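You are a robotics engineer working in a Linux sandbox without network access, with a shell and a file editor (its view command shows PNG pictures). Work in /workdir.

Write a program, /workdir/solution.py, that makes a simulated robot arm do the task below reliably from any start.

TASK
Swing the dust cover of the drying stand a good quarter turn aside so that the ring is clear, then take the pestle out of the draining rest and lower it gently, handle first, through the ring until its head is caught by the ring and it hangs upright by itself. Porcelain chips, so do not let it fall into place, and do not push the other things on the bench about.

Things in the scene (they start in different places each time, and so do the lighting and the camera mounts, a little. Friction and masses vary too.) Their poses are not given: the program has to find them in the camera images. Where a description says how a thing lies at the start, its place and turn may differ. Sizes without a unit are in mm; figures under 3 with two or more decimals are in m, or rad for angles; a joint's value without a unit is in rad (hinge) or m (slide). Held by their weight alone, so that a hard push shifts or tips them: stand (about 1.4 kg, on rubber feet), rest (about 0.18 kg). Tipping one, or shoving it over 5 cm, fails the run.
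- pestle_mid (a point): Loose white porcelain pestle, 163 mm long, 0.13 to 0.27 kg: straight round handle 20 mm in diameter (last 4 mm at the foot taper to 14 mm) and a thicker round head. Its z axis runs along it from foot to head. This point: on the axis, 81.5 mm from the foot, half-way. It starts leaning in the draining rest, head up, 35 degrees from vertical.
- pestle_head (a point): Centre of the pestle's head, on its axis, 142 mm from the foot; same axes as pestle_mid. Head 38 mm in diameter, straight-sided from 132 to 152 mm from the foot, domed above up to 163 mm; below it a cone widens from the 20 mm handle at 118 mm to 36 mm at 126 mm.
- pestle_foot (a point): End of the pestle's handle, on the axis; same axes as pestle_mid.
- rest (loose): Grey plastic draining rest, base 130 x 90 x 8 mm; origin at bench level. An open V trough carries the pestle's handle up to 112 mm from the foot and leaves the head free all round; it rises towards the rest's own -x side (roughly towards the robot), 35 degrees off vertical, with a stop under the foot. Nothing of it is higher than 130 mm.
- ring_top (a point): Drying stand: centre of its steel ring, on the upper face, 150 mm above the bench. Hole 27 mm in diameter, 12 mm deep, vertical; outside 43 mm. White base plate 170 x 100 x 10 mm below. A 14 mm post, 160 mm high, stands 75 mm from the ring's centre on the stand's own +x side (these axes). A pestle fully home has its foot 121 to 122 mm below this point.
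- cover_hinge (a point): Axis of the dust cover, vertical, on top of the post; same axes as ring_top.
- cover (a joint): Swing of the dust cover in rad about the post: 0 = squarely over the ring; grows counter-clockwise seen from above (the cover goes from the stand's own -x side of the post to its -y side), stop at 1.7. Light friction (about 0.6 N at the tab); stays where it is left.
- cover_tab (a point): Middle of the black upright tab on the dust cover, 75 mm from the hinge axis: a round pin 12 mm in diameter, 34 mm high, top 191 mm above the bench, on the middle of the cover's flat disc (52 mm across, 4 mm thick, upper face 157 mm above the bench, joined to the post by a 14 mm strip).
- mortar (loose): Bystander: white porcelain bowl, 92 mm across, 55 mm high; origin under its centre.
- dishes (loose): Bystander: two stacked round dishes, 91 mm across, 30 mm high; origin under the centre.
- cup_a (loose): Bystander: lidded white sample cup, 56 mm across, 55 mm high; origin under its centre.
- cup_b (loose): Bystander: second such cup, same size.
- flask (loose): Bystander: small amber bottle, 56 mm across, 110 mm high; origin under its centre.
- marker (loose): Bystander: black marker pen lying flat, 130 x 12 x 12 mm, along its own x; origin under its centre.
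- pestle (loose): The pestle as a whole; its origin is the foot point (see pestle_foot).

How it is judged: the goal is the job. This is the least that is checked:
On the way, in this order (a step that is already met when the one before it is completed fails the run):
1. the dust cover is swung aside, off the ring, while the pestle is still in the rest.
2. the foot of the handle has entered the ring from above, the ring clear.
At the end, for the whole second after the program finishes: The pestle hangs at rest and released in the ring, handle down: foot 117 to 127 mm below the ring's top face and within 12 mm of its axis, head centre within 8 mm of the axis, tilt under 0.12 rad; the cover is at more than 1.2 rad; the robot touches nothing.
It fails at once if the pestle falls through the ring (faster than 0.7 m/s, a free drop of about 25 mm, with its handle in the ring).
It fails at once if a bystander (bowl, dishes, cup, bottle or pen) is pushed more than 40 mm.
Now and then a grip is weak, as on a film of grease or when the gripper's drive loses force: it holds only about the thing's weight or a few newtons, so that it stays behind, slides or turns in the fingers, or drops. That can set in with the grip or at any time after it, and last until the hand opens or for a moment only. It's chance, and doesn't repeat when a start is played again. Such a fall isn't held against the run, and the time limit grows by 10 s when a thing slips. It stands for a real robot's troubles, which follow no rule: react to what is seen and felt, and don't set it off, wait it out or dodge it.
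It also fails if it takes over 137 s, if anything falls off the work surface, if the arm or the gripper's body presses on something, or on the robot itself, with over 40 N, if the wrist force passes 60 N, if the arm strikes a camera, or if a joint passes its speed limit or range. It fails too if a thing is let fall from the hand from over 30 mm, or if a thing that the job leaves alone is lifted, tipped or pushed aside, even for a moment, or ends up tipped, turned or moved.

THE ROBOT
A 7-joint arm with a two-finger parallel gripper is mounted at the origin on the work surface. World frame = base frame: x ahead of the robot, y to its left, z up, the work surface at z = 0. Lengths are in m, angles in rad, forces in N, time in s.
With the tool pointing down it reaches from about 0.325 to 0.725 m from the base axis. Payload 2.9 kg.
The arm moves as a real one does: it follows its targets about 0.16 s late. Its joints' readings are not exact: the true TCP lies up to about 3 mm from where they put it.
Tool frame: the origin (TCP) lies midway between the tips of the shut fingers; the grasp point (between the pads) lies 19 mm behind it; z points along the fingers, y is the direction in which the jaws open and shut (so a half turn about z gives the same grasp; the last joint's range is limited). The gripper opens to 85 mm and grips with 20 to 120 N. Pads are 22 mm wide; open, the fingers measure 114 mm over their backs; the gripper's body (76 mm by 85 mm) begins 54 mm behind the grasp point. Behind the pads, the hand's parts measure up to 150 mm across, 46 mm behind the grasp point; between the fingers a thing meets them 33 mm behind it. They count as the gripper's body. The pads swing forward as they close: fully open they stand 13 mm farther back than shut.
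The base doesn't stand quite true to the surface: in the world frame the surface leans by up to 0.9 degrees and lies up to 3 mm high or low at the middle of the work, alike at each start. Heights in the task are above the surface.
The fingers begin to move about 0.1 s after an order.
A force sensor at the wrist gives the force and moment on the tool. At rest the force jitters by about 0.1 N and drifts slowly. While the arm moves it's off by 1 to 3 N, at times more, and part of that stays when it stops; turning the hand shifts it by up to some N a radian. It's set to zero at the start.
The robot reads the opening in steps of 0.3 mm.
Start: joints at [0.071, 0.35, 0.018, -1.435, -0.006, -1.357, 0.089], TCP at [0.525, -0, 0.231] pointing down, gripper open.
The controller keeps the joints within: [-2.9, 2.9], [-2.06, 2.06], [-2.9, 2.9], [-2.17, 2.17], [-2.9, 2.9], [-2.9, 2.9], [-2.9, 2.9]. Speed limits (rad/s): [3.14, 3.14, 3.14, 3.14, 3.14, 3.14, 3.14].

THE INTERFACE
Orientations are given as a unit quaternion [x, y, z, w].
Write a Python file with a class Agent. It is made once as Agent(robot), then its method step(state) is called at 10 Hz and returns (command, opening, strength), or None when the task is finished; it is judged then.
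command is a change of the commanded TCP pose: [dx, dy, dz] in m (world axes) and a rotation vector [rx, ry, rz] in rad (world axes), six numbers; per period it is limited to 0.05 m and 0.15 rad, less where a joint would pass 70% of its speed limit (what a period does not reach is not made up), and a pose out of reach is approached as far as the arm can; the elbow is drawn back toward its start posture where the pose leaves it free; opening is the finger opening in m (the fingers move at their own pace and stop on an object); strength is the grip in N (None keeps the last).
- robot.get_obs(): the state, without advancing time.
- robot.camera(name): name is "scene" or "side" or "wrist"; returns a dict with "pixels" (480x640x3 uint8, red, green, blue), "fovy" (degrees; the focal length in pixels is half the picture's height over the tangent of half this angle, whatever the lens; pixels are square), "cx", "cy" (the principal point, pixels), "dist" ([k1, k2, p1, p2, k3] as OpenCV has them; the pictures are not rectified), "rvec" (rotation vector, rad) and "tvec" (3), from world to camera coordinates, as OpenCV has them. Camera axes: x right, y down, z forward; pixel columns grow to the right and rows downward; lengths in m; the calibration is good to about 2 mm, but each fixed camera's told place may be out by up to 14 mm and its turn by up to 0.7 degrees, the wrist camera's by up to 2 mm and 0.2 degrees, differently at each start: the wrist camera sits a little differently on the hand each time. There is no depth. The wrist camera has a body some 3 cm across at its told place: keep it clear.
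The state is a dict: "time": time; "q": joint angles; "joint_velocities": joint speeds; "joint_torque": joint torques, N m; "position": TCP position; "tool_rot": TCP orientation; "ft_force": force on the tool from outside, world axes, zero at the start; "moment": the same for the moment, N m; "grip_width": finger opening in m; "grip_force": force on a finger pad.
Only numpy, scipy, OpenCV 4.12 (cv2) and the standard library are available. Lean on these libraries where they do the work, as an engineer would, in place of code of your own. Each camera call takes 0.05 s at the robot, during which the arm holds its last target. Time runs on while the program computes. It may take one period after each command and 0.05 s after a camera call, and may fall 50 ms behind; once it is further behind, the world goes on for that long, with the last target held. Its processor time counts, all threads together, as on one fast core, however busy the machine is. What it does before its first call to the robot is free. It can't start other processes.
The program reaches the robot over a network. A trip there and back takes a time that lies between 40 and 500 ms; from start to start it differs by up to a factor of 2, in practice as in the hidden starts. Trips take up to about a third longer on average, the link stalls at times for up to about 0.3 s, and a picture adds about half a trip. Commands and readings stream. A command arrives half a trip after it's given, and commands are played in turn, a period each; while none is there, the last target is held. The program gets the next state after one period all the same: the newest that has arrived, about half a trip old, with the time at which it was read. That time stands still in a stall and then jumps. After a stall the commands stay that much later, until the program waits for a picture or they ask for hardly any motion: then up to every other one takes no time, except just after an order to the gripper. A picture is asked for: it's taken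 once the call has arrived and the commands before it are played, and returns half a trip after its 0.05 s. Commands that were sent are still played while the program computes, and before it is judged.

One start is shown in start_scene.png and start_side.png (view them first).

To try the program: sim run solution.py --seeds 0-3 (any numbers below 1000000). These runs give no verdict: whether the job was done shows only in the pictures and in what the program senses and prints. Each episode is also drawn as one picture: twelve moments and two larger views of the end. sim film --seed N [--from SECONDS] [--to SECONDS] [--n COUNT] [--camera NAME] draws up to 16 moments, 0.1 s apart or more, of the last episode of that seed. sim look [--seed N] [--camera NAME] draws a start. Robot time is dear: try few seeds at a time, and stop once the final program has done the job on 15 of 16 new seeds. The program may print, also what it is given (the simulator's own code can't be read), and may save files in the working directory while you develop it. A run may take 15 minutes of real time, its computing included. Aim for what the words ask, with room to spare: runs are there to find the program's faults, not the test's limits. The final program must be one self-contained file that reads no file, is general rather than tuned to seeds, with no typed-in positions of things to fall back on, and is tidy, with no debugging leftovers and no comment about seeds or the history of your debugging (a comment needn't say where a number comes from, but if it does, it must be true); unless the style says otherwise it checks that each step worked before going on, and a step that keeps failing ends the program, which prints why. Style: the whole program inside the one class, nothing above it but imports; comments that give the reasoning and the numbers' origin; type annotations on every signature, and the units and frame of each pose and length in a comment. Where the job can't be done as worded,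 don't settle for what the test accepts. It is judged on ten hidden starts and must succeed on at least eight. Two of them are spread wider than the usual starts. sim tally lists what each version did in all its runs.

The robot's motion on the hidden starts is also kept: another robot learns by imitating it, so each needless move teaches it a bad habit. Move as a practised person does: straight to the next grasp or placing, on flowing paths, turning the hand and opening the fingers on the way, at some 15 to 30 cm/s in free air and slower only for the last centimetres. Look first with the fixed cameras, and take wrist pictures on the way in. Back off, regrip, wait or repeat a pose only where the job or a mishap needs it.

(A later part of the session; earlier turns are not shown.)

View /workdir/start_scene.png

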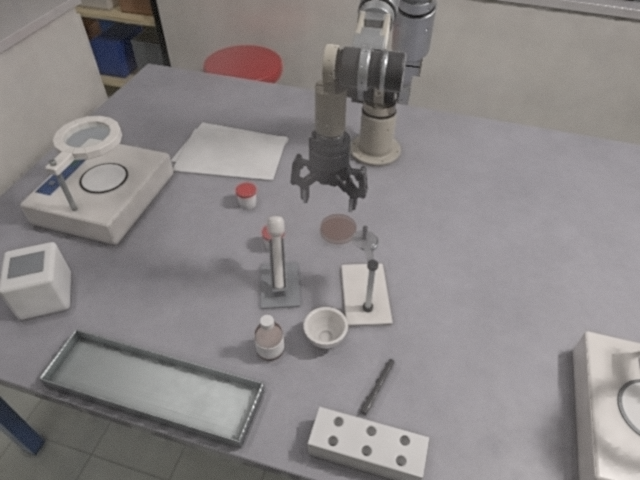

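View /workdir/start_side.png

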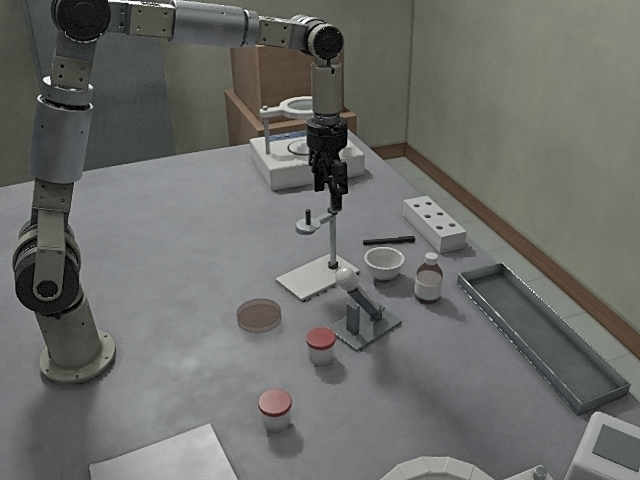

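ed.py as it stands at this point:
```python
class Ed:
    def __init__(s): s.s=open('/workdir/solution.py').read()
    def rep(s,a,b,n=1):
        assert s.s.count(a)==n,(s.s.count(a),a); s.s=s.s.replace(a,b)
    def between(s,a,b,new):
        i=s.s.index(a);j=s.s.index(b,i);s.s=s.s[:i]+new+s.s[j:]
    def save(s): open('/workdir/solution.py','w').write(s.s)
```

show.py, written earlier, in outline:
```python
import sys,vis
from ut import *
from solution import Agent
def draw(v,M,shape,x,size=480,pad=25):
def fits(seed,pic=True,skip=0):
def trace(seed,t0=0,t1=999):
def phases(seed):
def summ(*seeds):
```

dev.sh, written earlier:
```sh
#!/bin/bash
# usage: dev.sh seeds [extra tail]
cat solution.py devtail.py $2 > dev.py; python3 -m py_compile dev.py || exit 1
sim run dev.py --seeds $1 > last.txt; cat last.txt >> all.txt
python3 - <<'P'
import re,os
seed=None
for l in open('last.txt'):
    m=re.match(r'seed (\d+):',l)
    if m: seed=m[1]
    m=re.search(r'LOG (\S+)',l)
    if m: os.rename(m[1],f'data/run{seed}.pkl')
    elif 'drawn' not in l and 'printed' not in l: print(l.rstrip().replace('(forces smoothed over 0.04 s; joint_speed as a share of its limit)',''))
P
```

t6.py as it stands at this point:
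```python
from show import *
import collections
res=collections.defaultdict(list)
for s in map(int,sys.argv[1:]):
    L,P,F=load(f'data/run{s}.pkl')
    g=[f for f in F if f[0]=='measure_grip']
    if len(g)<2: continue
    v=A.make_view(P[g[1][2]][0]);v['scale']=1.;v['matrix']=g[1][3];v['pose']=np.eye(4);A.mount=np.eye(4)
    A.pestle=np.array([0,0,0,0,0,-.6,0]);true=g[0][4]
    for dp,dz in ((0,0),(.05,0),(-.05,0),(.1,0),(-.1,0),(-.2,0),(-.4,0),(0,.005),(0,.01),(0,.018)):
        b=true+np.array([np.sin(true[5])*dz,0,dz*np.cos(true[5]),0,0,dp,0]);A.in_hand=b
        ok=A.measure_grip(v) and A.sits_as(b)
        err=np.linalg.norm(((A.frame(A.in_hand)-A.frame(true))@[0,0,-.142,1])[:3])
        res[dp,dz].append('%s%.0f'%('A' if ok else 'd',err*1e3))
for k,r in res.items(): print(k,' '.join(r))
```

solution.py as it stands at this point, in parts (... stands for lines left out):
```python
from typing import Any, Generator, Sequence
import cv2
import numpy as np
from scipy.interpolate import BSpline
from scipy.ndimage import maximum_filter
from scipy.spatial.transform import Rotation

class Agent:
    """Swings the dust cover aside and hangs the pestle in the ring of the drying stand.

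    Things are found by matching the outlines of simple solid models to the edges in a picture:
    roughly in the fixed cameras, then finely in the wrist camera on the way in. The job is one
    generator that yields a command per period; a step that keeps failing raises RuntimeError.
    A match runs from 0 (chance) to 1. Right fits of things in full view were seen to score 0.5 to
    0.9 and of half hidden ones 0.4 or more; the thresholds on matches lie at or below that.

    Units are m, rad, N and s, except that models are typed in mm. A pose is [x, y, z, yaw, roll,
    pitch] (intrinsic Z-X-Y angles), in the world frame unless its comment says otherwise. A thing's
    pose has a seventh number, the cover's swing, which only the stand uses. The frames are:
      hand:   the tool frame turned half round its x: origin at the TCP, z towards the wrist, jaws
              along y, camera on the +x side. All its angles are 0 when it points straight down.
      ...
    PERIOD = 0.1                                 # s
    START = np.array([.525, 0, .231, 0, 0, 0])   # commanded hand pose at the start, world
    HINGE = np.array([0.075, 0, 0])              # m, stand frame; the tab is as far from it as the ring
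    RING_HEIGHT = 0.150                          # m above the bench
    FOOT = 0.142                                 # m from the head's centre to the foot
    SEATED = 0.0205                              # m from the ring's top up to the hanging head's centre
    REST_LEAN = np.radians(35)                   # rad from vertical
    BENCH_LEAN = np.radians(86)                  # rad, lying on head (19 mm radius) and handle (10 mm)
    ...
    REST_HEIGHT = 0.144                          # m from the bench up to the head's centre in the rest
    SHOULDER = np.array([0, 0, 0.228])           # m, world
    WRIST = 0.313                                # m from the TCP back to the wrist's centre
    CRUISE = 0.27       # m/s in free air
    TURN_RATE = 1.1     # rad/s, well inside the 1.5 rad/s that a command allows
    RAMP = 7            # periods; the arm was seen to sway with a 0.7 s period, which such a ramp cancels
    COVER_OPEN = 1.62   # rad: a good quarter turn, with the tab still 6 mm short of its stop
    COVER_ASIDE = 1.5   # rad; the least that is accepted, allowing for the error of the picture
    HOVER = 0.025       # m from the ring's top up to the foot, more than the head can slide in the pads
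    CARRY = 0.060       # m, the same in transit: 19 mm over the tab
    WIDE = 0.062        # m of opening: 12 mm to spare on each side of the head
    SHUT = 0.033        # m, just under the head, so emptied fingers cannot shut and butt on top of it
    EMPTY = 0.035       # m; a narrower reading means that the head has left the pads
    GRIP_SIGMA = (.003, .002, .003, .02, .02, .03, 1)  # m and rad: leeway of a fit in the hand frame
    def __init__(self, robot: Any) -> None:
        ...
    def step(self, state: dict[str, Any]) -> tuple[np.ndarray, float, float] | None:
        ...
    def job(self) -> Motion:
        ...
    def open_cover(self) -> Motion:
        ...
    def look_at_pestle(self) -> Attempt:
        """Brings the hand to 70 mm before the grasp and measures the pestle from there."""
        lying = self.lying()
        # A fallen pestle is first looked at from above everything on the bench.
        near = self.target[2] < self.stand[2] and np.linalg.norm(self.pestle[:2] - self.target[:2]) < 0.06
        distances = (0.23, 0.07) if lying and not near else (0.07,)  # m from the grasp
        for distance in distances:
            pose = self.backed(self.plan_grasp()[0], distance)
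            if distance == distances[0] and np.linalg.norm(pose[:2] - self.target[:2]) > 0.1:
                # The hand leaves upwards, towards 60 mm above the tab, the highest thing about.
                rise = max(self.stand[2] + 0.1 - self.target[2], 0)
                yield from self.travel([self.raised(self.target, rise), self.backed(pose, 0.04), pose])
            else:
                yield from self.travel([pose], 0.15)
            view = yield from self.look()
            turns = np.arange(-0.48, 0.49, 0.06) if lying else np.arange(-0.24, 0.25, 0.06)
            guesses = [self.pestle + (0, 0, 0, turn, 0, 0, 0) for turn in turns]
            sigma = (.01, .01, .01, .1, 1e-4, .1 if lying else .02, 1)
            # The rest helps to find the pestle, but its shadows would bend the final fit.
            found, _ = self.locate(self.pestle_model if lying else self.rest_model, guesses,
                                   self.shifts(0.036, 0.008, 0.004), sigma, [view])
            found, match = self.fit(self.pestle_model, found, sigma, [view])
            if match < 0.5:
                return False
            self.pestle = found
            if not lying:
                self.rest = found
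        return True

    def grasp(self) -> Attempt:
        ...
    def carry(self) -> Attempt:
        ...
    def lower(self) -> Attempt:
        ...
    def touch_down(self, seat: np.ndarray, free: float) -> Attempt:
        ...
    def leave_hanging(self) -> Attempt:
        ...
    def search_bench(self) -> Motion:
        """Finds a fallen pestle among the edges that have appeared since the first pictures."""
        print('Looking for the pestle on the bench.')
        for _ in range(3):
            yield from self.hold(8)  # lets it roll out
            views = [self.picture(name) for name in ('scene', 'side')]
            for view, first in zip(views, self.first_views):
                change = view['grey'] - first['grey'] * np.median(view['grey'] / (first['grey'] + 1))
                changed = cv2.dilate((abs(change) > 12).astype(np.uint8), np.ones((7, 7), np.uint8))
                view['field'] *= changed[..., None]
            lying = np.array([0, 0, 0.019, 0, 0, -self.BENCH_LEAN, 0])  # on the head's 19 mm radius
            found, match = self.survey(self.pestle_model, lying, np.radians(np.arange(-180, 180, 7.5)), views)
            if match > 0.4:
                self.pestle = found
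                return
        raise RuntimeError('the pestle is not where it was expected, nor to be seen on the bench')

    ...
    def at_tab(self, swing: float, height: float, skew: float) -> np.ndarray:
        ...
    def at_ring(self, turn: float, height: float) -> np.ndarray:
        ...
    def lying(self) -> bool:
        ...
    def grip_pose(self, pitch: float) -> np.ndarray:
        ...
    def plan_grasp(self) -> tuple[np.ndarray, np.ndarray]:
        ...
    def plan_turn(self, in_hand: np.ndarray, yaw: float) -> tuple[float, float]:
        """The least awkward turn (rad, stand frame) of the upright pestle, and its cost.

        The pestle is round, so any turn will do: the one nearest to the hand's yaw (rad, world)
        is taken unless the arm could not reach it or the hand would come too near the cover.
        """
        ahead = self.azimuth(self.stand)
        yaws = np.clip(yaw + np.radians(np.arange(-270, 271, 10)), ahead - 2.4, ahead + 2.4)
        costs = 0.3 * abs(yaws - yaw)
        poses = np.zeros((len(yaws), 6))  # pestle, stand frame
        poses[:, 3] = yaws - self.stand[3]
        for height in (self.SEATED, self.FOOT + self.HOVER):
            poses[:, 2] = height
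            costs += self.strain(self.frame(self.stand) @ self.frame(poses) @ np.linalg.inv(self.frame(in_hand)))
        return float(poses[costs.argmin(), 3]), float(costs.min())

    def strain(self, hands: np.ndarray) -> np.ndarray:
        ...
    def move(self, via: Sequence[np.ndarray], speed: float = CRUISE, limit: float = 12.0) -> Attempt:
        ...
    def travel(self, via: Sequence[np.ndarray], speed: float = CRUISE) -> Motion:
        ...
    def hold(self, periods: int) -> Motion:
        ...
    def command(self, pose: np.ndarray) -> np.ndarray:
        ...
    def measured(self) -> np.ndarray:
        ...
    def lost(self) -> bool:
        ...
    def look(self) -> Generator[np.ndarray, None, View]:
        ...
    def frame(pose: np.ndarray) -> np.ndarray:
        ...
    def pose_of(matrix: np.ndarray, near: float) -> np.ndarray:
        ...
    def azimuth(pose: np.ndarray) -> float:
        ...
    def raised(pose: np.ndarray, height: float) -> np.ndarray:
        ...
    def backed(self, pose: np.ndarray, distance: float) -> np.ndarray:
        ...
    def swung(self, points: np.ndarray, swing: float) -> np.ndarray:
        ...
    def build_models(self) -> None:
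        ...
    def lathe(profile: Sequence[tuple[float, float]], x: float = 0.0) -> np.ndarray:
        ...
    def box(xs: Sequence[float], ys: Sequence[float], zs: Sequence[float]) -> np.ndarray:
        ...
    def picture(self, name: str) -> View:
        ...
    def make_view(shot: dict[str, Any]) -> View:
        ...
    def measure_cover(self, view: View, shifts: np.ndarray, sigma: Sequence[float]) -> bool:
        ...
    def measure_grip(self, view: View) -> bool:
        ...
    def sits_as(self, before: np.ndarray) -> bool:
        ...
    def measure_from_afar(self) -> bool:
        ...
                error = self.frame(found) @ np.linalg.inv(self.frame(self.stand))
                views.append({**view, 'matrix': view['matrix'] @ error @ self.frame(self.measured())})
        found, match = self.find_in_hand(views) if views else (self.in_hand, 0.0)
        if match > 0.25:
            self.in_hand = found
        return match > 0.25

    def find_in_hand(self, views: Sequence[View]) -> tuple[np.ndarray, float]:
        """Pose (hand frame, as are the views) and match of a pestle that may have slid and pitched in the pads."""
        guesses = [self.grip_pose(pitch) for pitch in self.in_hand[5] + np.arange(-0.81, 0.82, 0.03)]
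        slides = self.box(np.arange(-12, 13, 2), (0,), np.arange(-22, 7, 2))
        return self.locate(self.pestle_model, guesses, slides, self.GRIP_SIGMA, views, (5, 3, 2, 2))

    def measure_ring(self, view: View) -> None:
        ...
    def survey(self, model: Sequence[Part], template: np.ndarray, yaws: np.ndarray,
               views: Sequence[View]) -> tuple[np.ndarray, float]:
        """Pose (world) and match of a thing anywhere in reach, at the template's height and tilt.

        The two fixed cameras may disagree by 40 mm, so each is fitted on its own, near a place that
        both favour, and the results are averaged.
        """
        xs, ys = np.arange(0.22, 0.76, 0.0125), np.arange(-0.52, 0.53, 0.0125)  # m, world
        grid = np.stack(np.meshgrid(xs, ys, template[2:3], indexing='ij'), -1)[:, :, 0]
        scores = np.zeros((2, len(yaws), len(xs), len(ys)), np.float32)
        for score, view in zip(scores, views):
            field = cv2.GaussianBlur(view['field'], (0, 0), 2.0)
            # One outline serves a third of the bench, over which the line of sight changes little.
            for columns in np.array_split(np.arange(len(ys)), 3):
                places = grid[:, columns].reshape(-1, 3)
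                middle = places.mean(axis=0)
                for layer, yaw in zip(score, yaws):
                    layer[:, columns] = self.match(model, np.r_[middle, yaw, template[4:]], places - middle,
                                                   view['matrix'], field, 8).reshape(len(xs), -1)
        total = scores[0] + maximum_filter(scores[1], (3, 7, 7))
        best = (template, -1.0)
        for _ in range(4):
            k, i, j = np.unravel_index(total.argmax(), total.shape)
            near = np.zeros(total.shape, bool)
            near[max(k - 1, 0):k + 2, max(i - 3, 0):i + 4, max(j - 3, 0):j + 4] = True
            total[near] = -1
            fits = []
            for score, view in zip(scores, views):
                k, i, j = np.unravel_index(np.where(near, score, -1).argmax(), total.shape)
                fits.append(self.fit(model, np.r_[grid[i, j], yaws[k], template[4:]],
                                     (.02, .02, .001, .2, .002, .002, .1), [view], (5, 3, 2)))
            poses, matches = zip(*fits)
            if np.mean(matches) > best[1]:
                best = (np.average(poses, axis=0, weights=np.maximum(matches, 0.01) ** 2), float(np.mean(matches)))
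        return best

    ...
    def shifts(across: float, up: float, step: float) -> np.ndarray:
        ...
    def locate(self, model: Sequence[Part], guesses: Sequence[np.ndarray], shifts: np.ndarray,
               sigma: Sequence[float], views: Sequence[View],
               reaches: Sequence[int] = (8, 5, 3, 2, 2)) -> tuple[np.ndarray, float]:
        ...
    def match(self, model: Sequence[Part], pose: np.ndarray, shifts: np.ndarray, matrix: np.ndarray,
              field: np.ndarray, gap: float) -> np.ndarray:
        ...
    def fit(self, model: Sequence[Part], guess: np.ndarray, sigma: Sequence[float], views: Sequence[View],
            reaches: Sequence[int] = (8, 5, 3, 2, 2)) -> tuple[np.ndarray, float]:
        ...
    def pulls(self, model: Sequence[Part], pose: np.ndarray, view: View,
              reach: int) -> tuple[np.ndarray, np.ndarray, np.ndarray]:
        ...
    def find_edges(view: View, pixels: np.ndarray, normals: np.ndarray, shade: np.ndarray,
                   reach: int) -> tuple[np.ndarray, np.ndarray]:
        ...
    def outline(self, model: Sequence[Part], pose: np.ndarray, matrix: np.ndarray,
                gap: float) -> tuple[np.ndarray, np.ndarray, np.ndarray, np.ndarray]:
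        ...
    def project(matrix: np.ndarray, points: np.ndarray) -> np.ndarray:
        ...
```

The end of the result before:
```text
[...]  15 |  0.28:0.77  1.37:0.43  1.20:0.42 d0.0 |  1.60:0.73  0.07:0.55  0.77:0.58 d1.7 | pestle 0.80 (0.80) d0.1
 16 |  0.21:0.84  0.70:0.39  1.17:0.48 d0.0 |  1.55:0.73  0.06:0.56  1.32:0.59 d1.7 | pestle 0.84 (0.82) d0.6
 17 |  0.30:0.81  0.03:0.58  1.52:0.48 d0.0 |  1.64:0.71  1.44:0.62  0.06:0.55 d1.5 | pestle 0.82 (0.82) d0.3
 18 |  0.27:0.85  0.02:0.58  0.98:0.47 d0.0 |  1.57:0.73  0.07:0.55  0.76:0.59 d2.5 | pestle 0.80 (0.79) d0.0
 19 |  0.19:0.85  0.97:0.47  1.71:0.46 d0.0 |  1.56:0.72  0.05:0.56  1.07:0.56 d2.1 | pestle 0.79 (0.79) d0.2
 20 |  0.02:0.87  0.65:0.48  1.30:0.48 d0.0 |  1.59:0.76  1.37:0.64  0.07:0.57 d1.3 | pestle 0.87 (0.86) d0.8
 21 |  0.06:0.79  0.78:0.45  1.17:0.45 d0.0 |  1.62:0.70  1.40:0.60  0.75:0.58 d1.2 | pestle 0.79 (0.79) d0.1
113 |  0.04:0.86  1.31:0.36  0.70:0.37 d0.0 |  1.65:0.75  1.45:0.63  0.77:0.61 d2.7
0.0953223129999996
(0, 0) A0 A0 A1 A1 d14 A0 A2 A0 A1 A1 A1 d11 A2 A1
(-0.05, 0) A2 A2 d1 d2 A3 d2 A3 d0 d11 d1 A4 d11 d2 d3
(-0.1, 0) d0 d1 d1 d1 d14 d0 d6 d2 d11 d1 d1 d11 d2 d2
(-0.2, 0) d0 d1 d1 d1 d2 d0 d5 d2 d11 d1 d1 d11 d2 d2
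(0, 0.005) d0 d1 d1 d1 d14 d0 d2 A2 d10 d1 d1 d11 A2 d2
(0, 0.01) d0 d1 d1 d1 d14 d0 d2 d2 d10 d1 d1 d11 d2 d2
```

```bash
cd /workdir; python3 - <<'E'
from ed import Ed
e=Ed()
e.rep("""were seen to score 0.5 to
    0.9 and of half hidden ones 0.4 or more; the thresholds on matches lie at or below that.""","""were seen to score about
    0.5 to 0.9, and of half hidden ones 0.4 or more; the thresholds on matches lie at or below that.""")
e.save()
E
./dev.sh 113; ./dev.sh 16-17 injB.py; ./dev.sh 18 injA.py; ./dev.sh 4 injE.py
```

```text
seed 113: ran (23.69 s, 0.63 s of it while the program computed)
  peaks : {'wrist_N': 12.49, 'joint_speed': 0.43}
    Done: the pestle hangs in the ring.
1 run
seed 16: ran (18.82 s, 0.77 s of it while the program computed)
  peaks : {'wrist_N': 10.84, 'joint_speed': 0.32}
    The pestle slipped out of the fingers.
    Looking for the pestle on the bench.
    Stopped: the pestle lies where the hand cannot get at its head.
seed 17: stopped at 41.06 s: the force at the wrist passed 60 N (41.06 s, 1.04 s of it while the program computed)
  peaks : {'wrist_N': 63.39, 'joint_speed': 0.37}
    The pestle slipped out of the fingers.
    Looking for the pestle on the bench.
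    Looking for the pestle on the bench.
    The grasp missed; trying again.
    The grasp missed; trying again.
2 run
seed 18: ran (27.21 s, 0.67 s of it while the program computed)
  peaks : {'wrist_N': 6.64, 'joint_speed': 0.3}
    The pestle slipped out of the fingers.
    Done: the pestle hangs in the ring.
1 run
seed 4: ran (27.3 s, 0.7 s of it while the program computed)
  peaks : {'wrist_N': 4.52, 'joint_speed': 0.7}
    The pestle has shifted in the fingers; setting it upright again.
    Done: the pestle hangs in the ring.
1 run
```

```bash
cd /workdir; python3 show.py fits 16 0 2; python3 show.py phases 17; python3 show.py fits 17 0 2; python3 show.py trace 17 38 42 | cut -c1-150 | tail -14; python3 - <<'E'
from show import *
ims=[]
for s,ids in ((16,[6,7]),(17,[6,7,8,11,12,-1])):
    L,P,F=load(f'data/run{s}.pkl')
    for i in ids:
        im=P[i][0]['pixels'][...,::-1].copy();cv2.putText(im,'%d #%d %.1f'%(s,i,P[i][1]['time']),(5,20),0,.7,(0,255,255),2);ims.append(im)
vis.mosaic(ims,3)
E
```

View /workdir/m.png

```text
  4.0 locate          0.84 [393.7 285.1 149. ] [-0.15   0.014  0.008  0.209] d [ 3.2 -1.2  7.1]
  4.0 locate          0.39 [392.6 286.3 157. ] [-0.148  0.005  0.009  0.7  ] d [ 2.2  0.  -0.9]
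  4.0 locate          0.49 [393.8 285.  148.7] [-0.15   0.014  0.009  1.138] d [-0.7 -1.2 -1.2]
  6.8 locate          0.73 [395.2 284.7 149.8] [-0.149  0.014  0.006  1.554] d [-0.5 -0.4 -1.2]
  6.8 locate          0.56 [395.2 284.7 149.5] [-0.149  0.014  0.006  0.064] d [-0.5 -0.3  2.6]
  6.8 locate          0.58 [395.2 284.7 150. ] [-0.149  0.014  0.006  1.323] d [-0.5 -0.4 -1. ]
  9.9 locate          0.62 [ 481.8 -208.   134.2] [ 0.634 -0.    -0.631  0.   ] d [-0.6 -2.6 -9.7]
  9.9 look_at_pestle  0.82 [ 481.9 -208.2  135.2] [ 0.64  -0.    -0.628  0.   ] d [ 0.1 -0.2  1. ]
 12.4 measure_grip    0.68 [-1.   0.1  9.9] [-0.    -0.003 -0.356  0.   ] d [-1.   0.1 -0.1]
 12.4 locate          0.77 [ 0.3  0.7 14.4] [-0.005 -0.003 -0.346  0.   ] d [2.3 0.7 4.4]
 12.4 locate          0.34 [-3.5  0.4  7.6] [0.001 0.001 0.466 0.   ] d [0.5 0.4 1.6]
 12.4 locate          0.41 [ 4.7  1.5 12. ] [-0.002  0.     0.324  0.   ] d [2.7 1.5 4. ]
 17.1 survey          0.73 [ 271.8 -151.4   18.9] [ 0.643  0.    -1.501  0.   ] d [0. 0. 0.]
open_cover/travel/move 0.0(20,1N) open_cover/move 3.3(18,3N) open_cover/hold 5.7(2,1N) look_at_pestle/travel/move 5.9(32,2N) grasp/move 9.8(11,1N) grasp/hold 11.5(5,1N) carry/move 12.0(24,3N) search_bench/hold 14.9(8,2N) look_at_pestle/travel/move 15.8(15,1N) search_bench/hold 18.6(8,0N) look_at_pestle/travel/move 19.9(26,1N) grasp/move 24.3(25,1N) grasp/hold 27.4(7,1N) grasp/move 28.7(9,1N) look_at_pestle/travel/move 29.6(8,1N) grasp/move 30.4(29,1N) grasp/hold 33.9(7,1N) grasp/move 35.2(9,1N) look_at_pestle/travel/move 36.1(8,1N) grasp/move 36.9(28,1N) grasp/hold 40.3(5,35N)  
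 q [-0.7  -0.04 -0.26 -2.06 -0.22 -1.72 -1.67] [ 0.65  0.65  0.3  -1.14  0.11 -0.75  0.66]
  3.8 locate          0.80 [ 424.9 -321.2  141.9] [-0.131  0.021 -0.002  0.297] d [-0.6  0.9  0.1]
  3.8 locate          0.57 [ 425.1 -321.2  141.7] [-0.131  0.021 -0.     0.032] d [-0.4  0.8 -0. ]
  3.8 locate          0.48 [ 425.  -321.1  142. ] [-0.131  0.02  -0.001  1.515] d [-0.5  0.9  0.3]
  6.6 locate          0.71 [ 424.1 -320.   142.4] [-0.132  0.018 -0.003  1.644] d [-0.8  1.2 -1.5]
  6.6 locate          0.63 [ 424.1 -320.   142.5] [-0.132  0.018 -0.003  1.438] d [ 1.2 -0.8  2.6]
  6.6 locate          0.56 [ 424.1 -320.1  141.7] [-0.131  0.019 -0.003  0.069] d [-0.8  1.1 -2.1]
 10.4 locate          0.66 [391.3 241.7 143.1] [ 0.209 -0.    -0.625  0.   ] d [-1.4 -0.  -1. ]
 10.4 look_at_pestle  0.80 [391.5 241.4 143.8] [ 0.223 -0.    -0.612  0.   ] d [ 0.2 -0.3  0.7]
 12.6 measure_grip    0.75 [ 2.2  0.3 13.2] [-0.    -0.001 -0.348  0.   ] d [2.2 0.3 3.2]
 12.6 locate          0.75 [ 2.2  0.3 13.3] [-0.    -0.001 -0.348  0.   ] d [2.2 0.3 3.3]
 12.6 locate          0.44 [ 6.6  1.2 12.1] [-0.004  0.006  0.288  0.   ] d [2.6 1.2 4.1]
 12.6 locate          0.43 [ 2.4  0.7 -1. ] [-0.003  0.006  0.456  0.   ] d [2.4 0.7 3. ]
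 16.9 survey          0.47 [314.8 -34.8  19. ] [ 2.86  -0.    -1.501  0.   ] d [0. 0. 0.]
 19.1 locate          0.46 [315.  -17.3   8.3] [ 2.915 -0.    -1.553  0.   ] d [ 0.2 -2.5 -2.7]
 19.1 look_at_pestle  0.46 [314.3 -17.1   6.6] [ 2.915 -0.    -1.561  0.   ] d [-0.7  0.2 -1.7]
 20.9 survey          0.49 [345.2 -41.9  19. ] [ 2.953  0.    -1.501  0.   ] d [0. 0. 0.]
 22.5 locate          0.58 [316.4 -16.9  11.1] [ 2.924  0.    -1.404  0.   ] d [-0.7  1.1  0.1]
 22.5 look_at_pestle  0.54 [317.5 -17.1  13.5] [ 2.924  0.    -1.394  0.   ] d [ 1.1 -0.3  2.4]
 24.9 locate          0.50 [304.4 -11.2  19.5] [ 2.982  0.    -1.364  0.   ] d [ 6.8 -2.   6.1]
 24.9 look_at_pestle  0.51 [305.6 -11.4  21. ] [ 2.981  0.    -1.359  0.   ] d [ 1.2 -0.3  1.5]
 31.0 locate          0.55 [295.8 -10.5   7.4] [ 2.997  0.    -1.397  0.   ] d [-5.7  1.  -5.7]
 31.0 locate          0.26 [279.6 -42.6  32. ] [ 3.414  0.    -1.346  0.   ] d [2.1 0.8 3. ]
 31.0 look_at_pestle  0.55 [294.2 -10.6   5.4] [ 2.995  0.    -1.404  0.   ] d [-1.6 -0.1 -2. ]
 37.5 locate          0.58 [279.8  -9.9  -3.2] [ 2.977  0.    -1.455  0.   ] d [-2.4  0.7 -0.5]
 37.5 locate          0.26 [283.5 -39.   25.1] [ 3.428  0.    -1.462  0.   ] d [17.3  3.6 11.7]
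 37.5 look_at_pestle  0.57 [279.3 -10.   -3.3] [ 2.974  0.    -1.454  0.   ] d [-0.4 -0.1 -0.1]
39.44 grasp/move                   [286.4 -11.2   6.9] [-0.17  0.    0.61] [13.6 -2.3 19.9] [0.3 0.2 0.2] 49.9 0 
39.49 grasp/move                   [284.2 -10.9   3.7] [-0.17  0.    0.61] [14.7 -2.5 21.5] [0.5 0.4 0.5] 49.9 0 
39.65 grasp/move                   [282.  -10.5   0.6] [-0.17  0.    0.61] [13.4 -2.5 19.7] [0.3 0.1 0.4] 49.9 0 
39.74 grasp/move                   [280.1 -10.2  -2.2] [-0.17  0.    0.61] [13.3 -2.7 19.5] [ 0.4 -0.1  0.4] 49.9 0 
39.83 grasp/move                   [278.5  -9.9  -4.4] [-0.17  0.    0.61] [13.2 -2.8 19.6] [0.1 0.3 0.4] 49.9 0 
39.92 grasp/move                   [277.3  -9.7  -6.3] [-0.17  0.    0.61] [13.4 -2.9 19.6] [-0.1  0.3  0.3] 49.9 0 
40.05 grasp/move                   [276.3  -9.5  -7.6] [-0.17  0.    0.61] [11.9 -2.5 17.6] [ 0.1 -0.1  0.1] 49.9 0 
40.13 grasp/move                   [275.7  -9.4  -8.5] [-0.17  0.    0.61] [10.8 -2.2 16. ] [0.3 0.  0.3] 49.9 0 
40.24 grasp/move                   [275.4  -9.4  -9. ] [-0.17  0.    0.61] [ 8.8 -1.7 13. ] [0.2 0.3 0.3] 49.9 0 
40.29 grasp/hold                   [275.4  -9.4  -9. ] [-0.17  0.    0.61] [ 7.7 -1.5 11.5] [-0.1 -0.3  0.1] 49.9 0 
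40.42 grasp/hold                   [275.4  -9.4  -9. ] [-0.17  0.    0.61] [ 5.4 -0.9  8. ] [-0.1 -0.3  0.5] 49.9 0 
40.53 grasp/hold                   [275.4  -9.4  -9. ] [-0.17  0.    0.61] [ 4.9 -0.8  6.6] [ 7.6 -1.  19.2] 49.9 9 
40.65 grasp/hold                   [275.4  -9.4  -9. ] [-0.17  0.    0.61] [ 4.9 -0.8  6.4] [ 7.4 -0.9 28.2] 49.9 14 
40.75 grasp/hold                   [275.4  -9.4  -9. ] [-0.17  0.    0.61] [ 4.9 -0.8  6.3] [ 6.8 -0.9 34.8] 49.9 17
```

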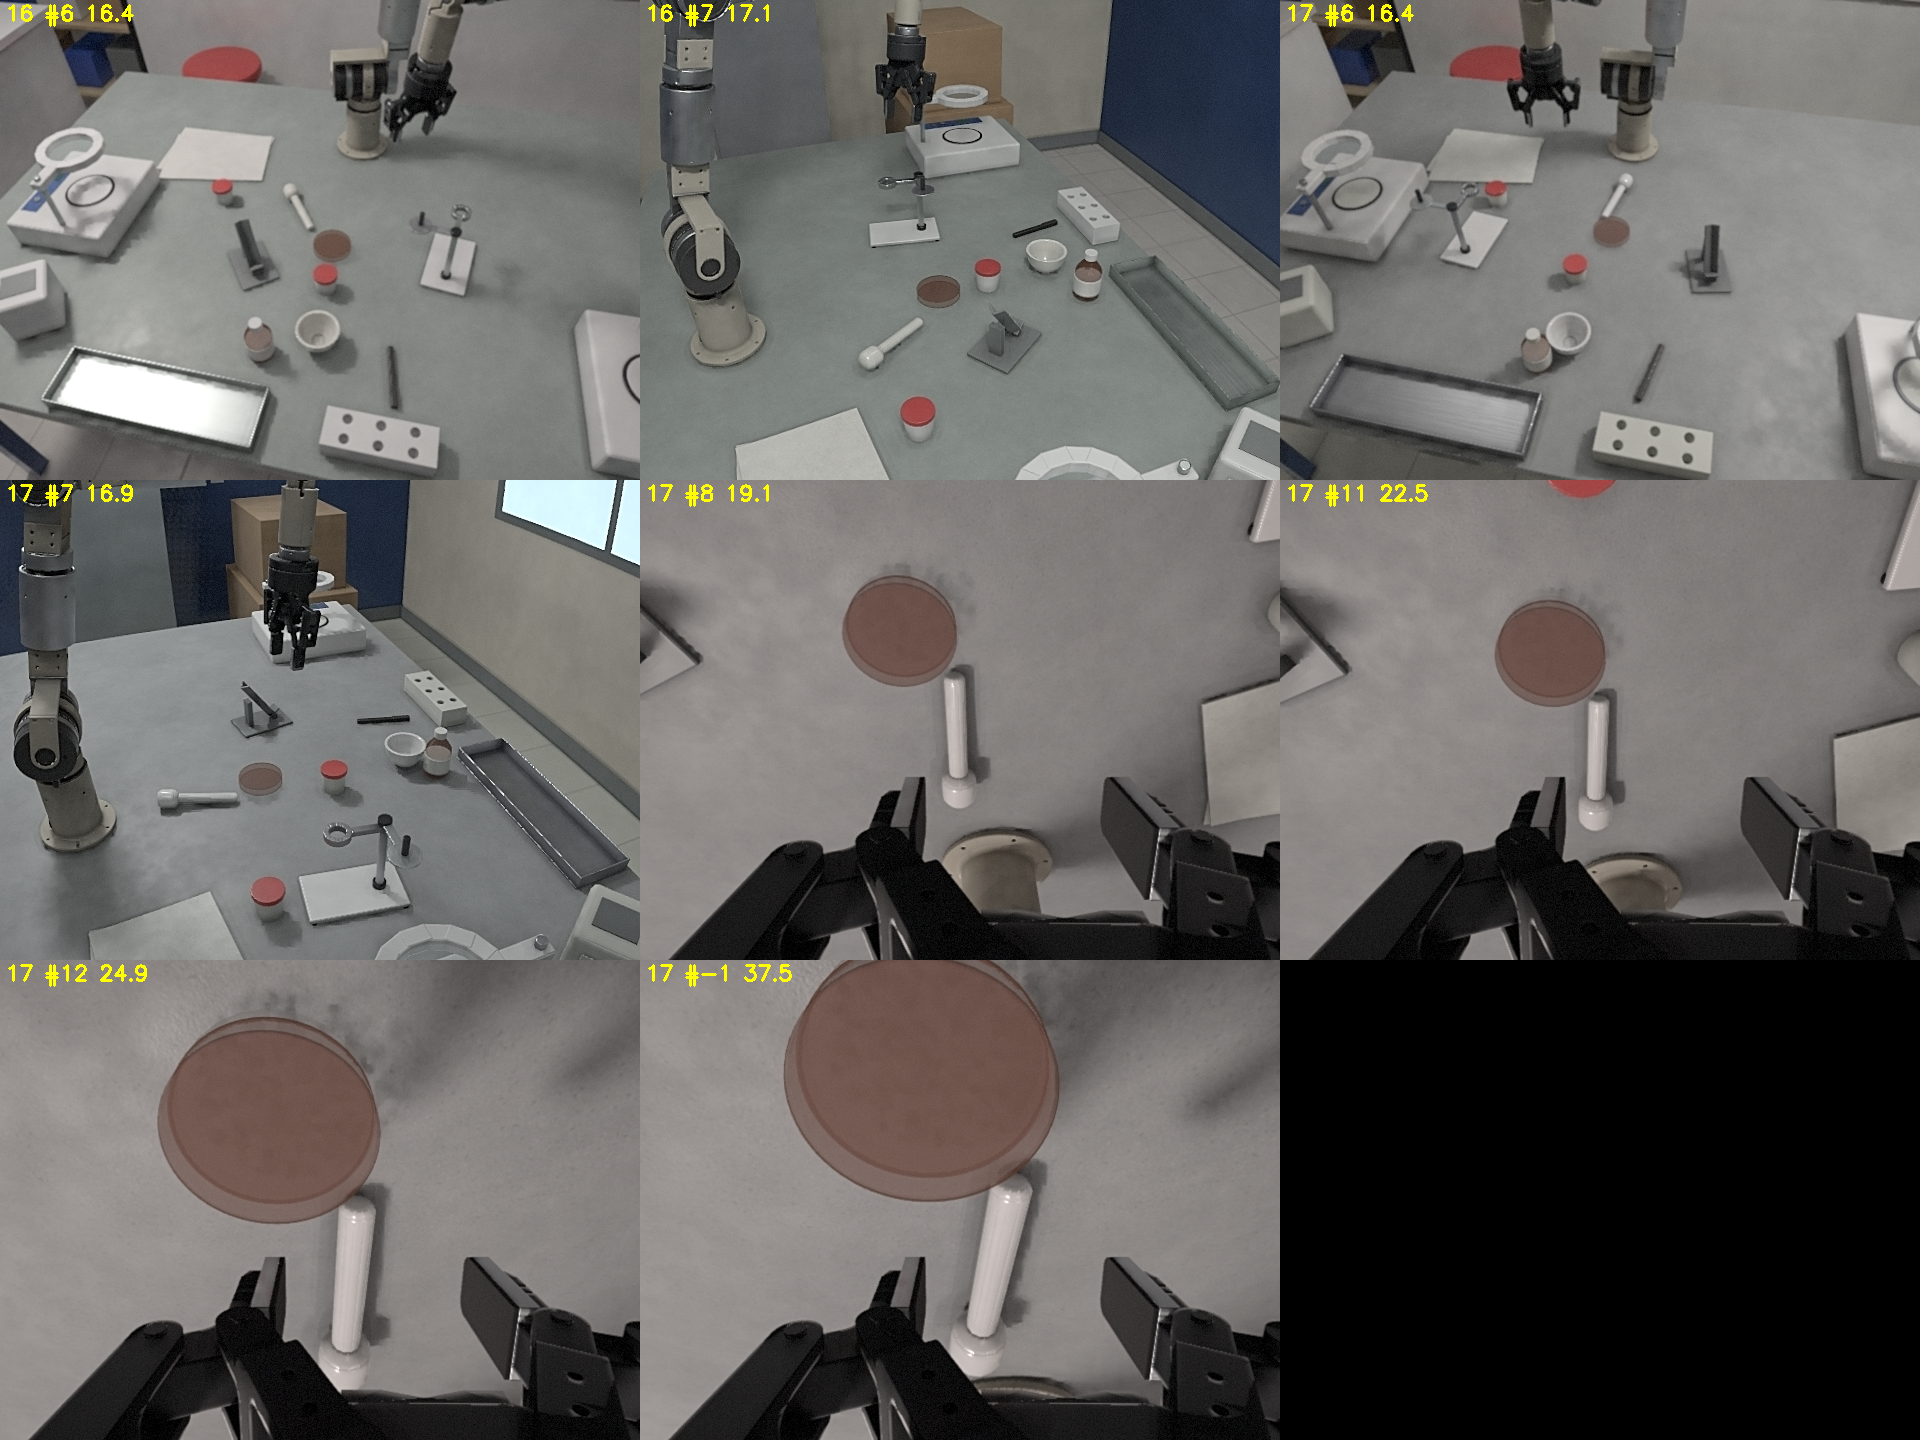

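```bash
cd /workdir; python3 - <<'E'
from ed import Ed
e=Ed()
e.rep("""            if match < 0.5:
                return False
""","""            # A lying pestle's handle alone, or end for end, scores up to 0.6; nor can its head be in the bench.
            if match < (0.65 if lying else 0.5) or found[2] < self.stand[2] - self.RING_HEIGHT + 0.005:
                return False
""")
e.rep("""               views: Sequence[View]) -> tuple[np.ndarray, float]:
        \"\"\"Pose (world) and match of a thing anywhere in reach, at the template's height and tilt.""","""               views: Sequence[View], nearest: float = 0.22) -> tuple[np.ndarray, float]:
        \"\"\"Pose (world) and match of a thing from `nearest` m ahead outwards, at the template's height and tilt.""")
e.rep("np.arange(0.22, 0.76, 0.0125)","np.arange(nearest, 0.76, 0.0125)")
e.rep("""            found, match = self.survey(self.pestle_model, lying, np.radians(np.arange(-180, 180, 7.5)), views)
""","""            yaws = np.radians(np.arange(-180, 180, 7.5))
            found, match = self.survey(self.pestle_model, lying, yaws, views, 0.05)  # it may roll up to the base
""")
e.save()
E
awk 'length>120{print FNR}' solution.py; ./dev.sh 17 injB.py; ./dev.sh 19-20 injB.py
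```

```text
seed 17: ran (18.57 s, 0.78 s of it while the program computed)
  peaks : {'wrist_N': 2.82, 'joint_speed': 0.37}
    The pestle slipped out of the fingers.
    Looking for the pestle on the bench.
    Stopped: the pestle lies where the hand cannot get at its head.
1 run
seed 19: stopped at 38.63 s: the arm or the gripper's body pressed on something with over 40 N (arm wrist1 on colony_counter2_c0) (38.63 s, 0.92 s of it while the program computed)
  peaks : {'wrist_N': 7.84, 'joint_speed': 0.4}
    The pestle slipped out of the fingers.
    Looking for the pestle on the bench.
seed 20: ran (48.43 s, 1.12 s of it while the program computed)
  peaks : {'wrist_N': 8.57, 'joint_speed': 0.78}
    The pestle slipped out of the fingers.
    Looking for the pestle on the bench.
    Looking for the pestle on the bench.
    The pestle has shifted in the fingers; setting it upright again.
    Done: the pestle hangs in the ring.
2 run
```

```bash
cd /workdir; python3 - <<'E'
from ed import Ed
e=Ed()
e.rep("""            costs += self.strain(self.frame(self.stand) @ self.frame(poses) @ np.linalg.inv(self.frame(in_hand)))
""","""            hands = self.frame(self.stand) @ self.frame(poses) @ np.linalg.inv(self.frame(in_hand))
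            # Tall equipment lines the bench's sides, so a low wrist is kept within 0.3 m of its middle.
            _, y, z = (hands[:, :3, 3] + self.WRIST * hands[:, :3, 2]).T
            costs += self.strain(hands) + (z < 0.38) * np.maximum(abs(y) - 0.3, 0) / 0.02
""")
e.save()
E
./dev.sh 19 injB.py; ./dev.sh 21-23 injB.py; for s in 19 21 22 23; do python3 show.py phases $s | tail -1; done
```

```text
seed 19: stopped at 34.86 s: the arm or the gripper's body pressed on something with over 40 N (gripper body on cover_c3) (34.86 s, 0.87 s of it while the program computed)
  peaks : {'wrist_N': 38.41, 'joint_speed': 0.31}
    The pestle slipped out of the fingers.
    Looking for the pestle on the bench.
1 run
seed 21: ran (36.84 s, 0.92 s of it while the program computed)
  peaks : {'wrist_N': 4.63, 'joint_speed': 0.61}
    The pestle slipped out of the fingers.
    Looking for the pestle on the bench.
    Done: the pestle hangs in the ring.
seed 22: stopped at 41.87 s: the arm or the gripper's body pressed on something with over 40 N (gripper body on cover_c3) (41.87 s, 1.0 s of it while the program computed)
  peaks : {'wrist_N': 48.7, 'joint_speed': 0.47}
    The pestle slipped out of the fingers.
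    Looking for the pestle on the bench.
    The grasp missed; trying again.
seed 23: ran (45.09 s, 1.15 s of it while the program computed)
  peaks : {'wrist_N': 7.34, 'joint_speed': 0.46}
    The pestle slipped out of the fingers.
    Looking for the pestle on the bench.
    The pestle has shifted in the fingers; setting it upright again.
    The pestle has shifted in the fingers; setting it upright again.
    Done: the pestle hangs in the ring.
3 run
 q [-0.29  0.21 -0.17 -1.74 -0.04 -1.94 -0.56] [ 0.37  0.6   0.23 -1.    0.2  -0.81  0.41]
 q [-0.78  0.06 -0.19 -1.92 -0.61 -1.95 -2.02] [ 0.77  0.75  0.2  -0.97  1.43 -0.71  1.45]
 q [-0.47  0.2  -0.13 -1.98 -0.1  -1.75 -0.99] [ 0.61  0.54  0.23 -1.2   0.27 -0.91  0.15]
 q [-0.53  0.   -0.47 -1.99 -1.15 -2.2  -1.23] [ 0.87  1.39  0.28 -0.87  0.06 -0.63  1.33]
```

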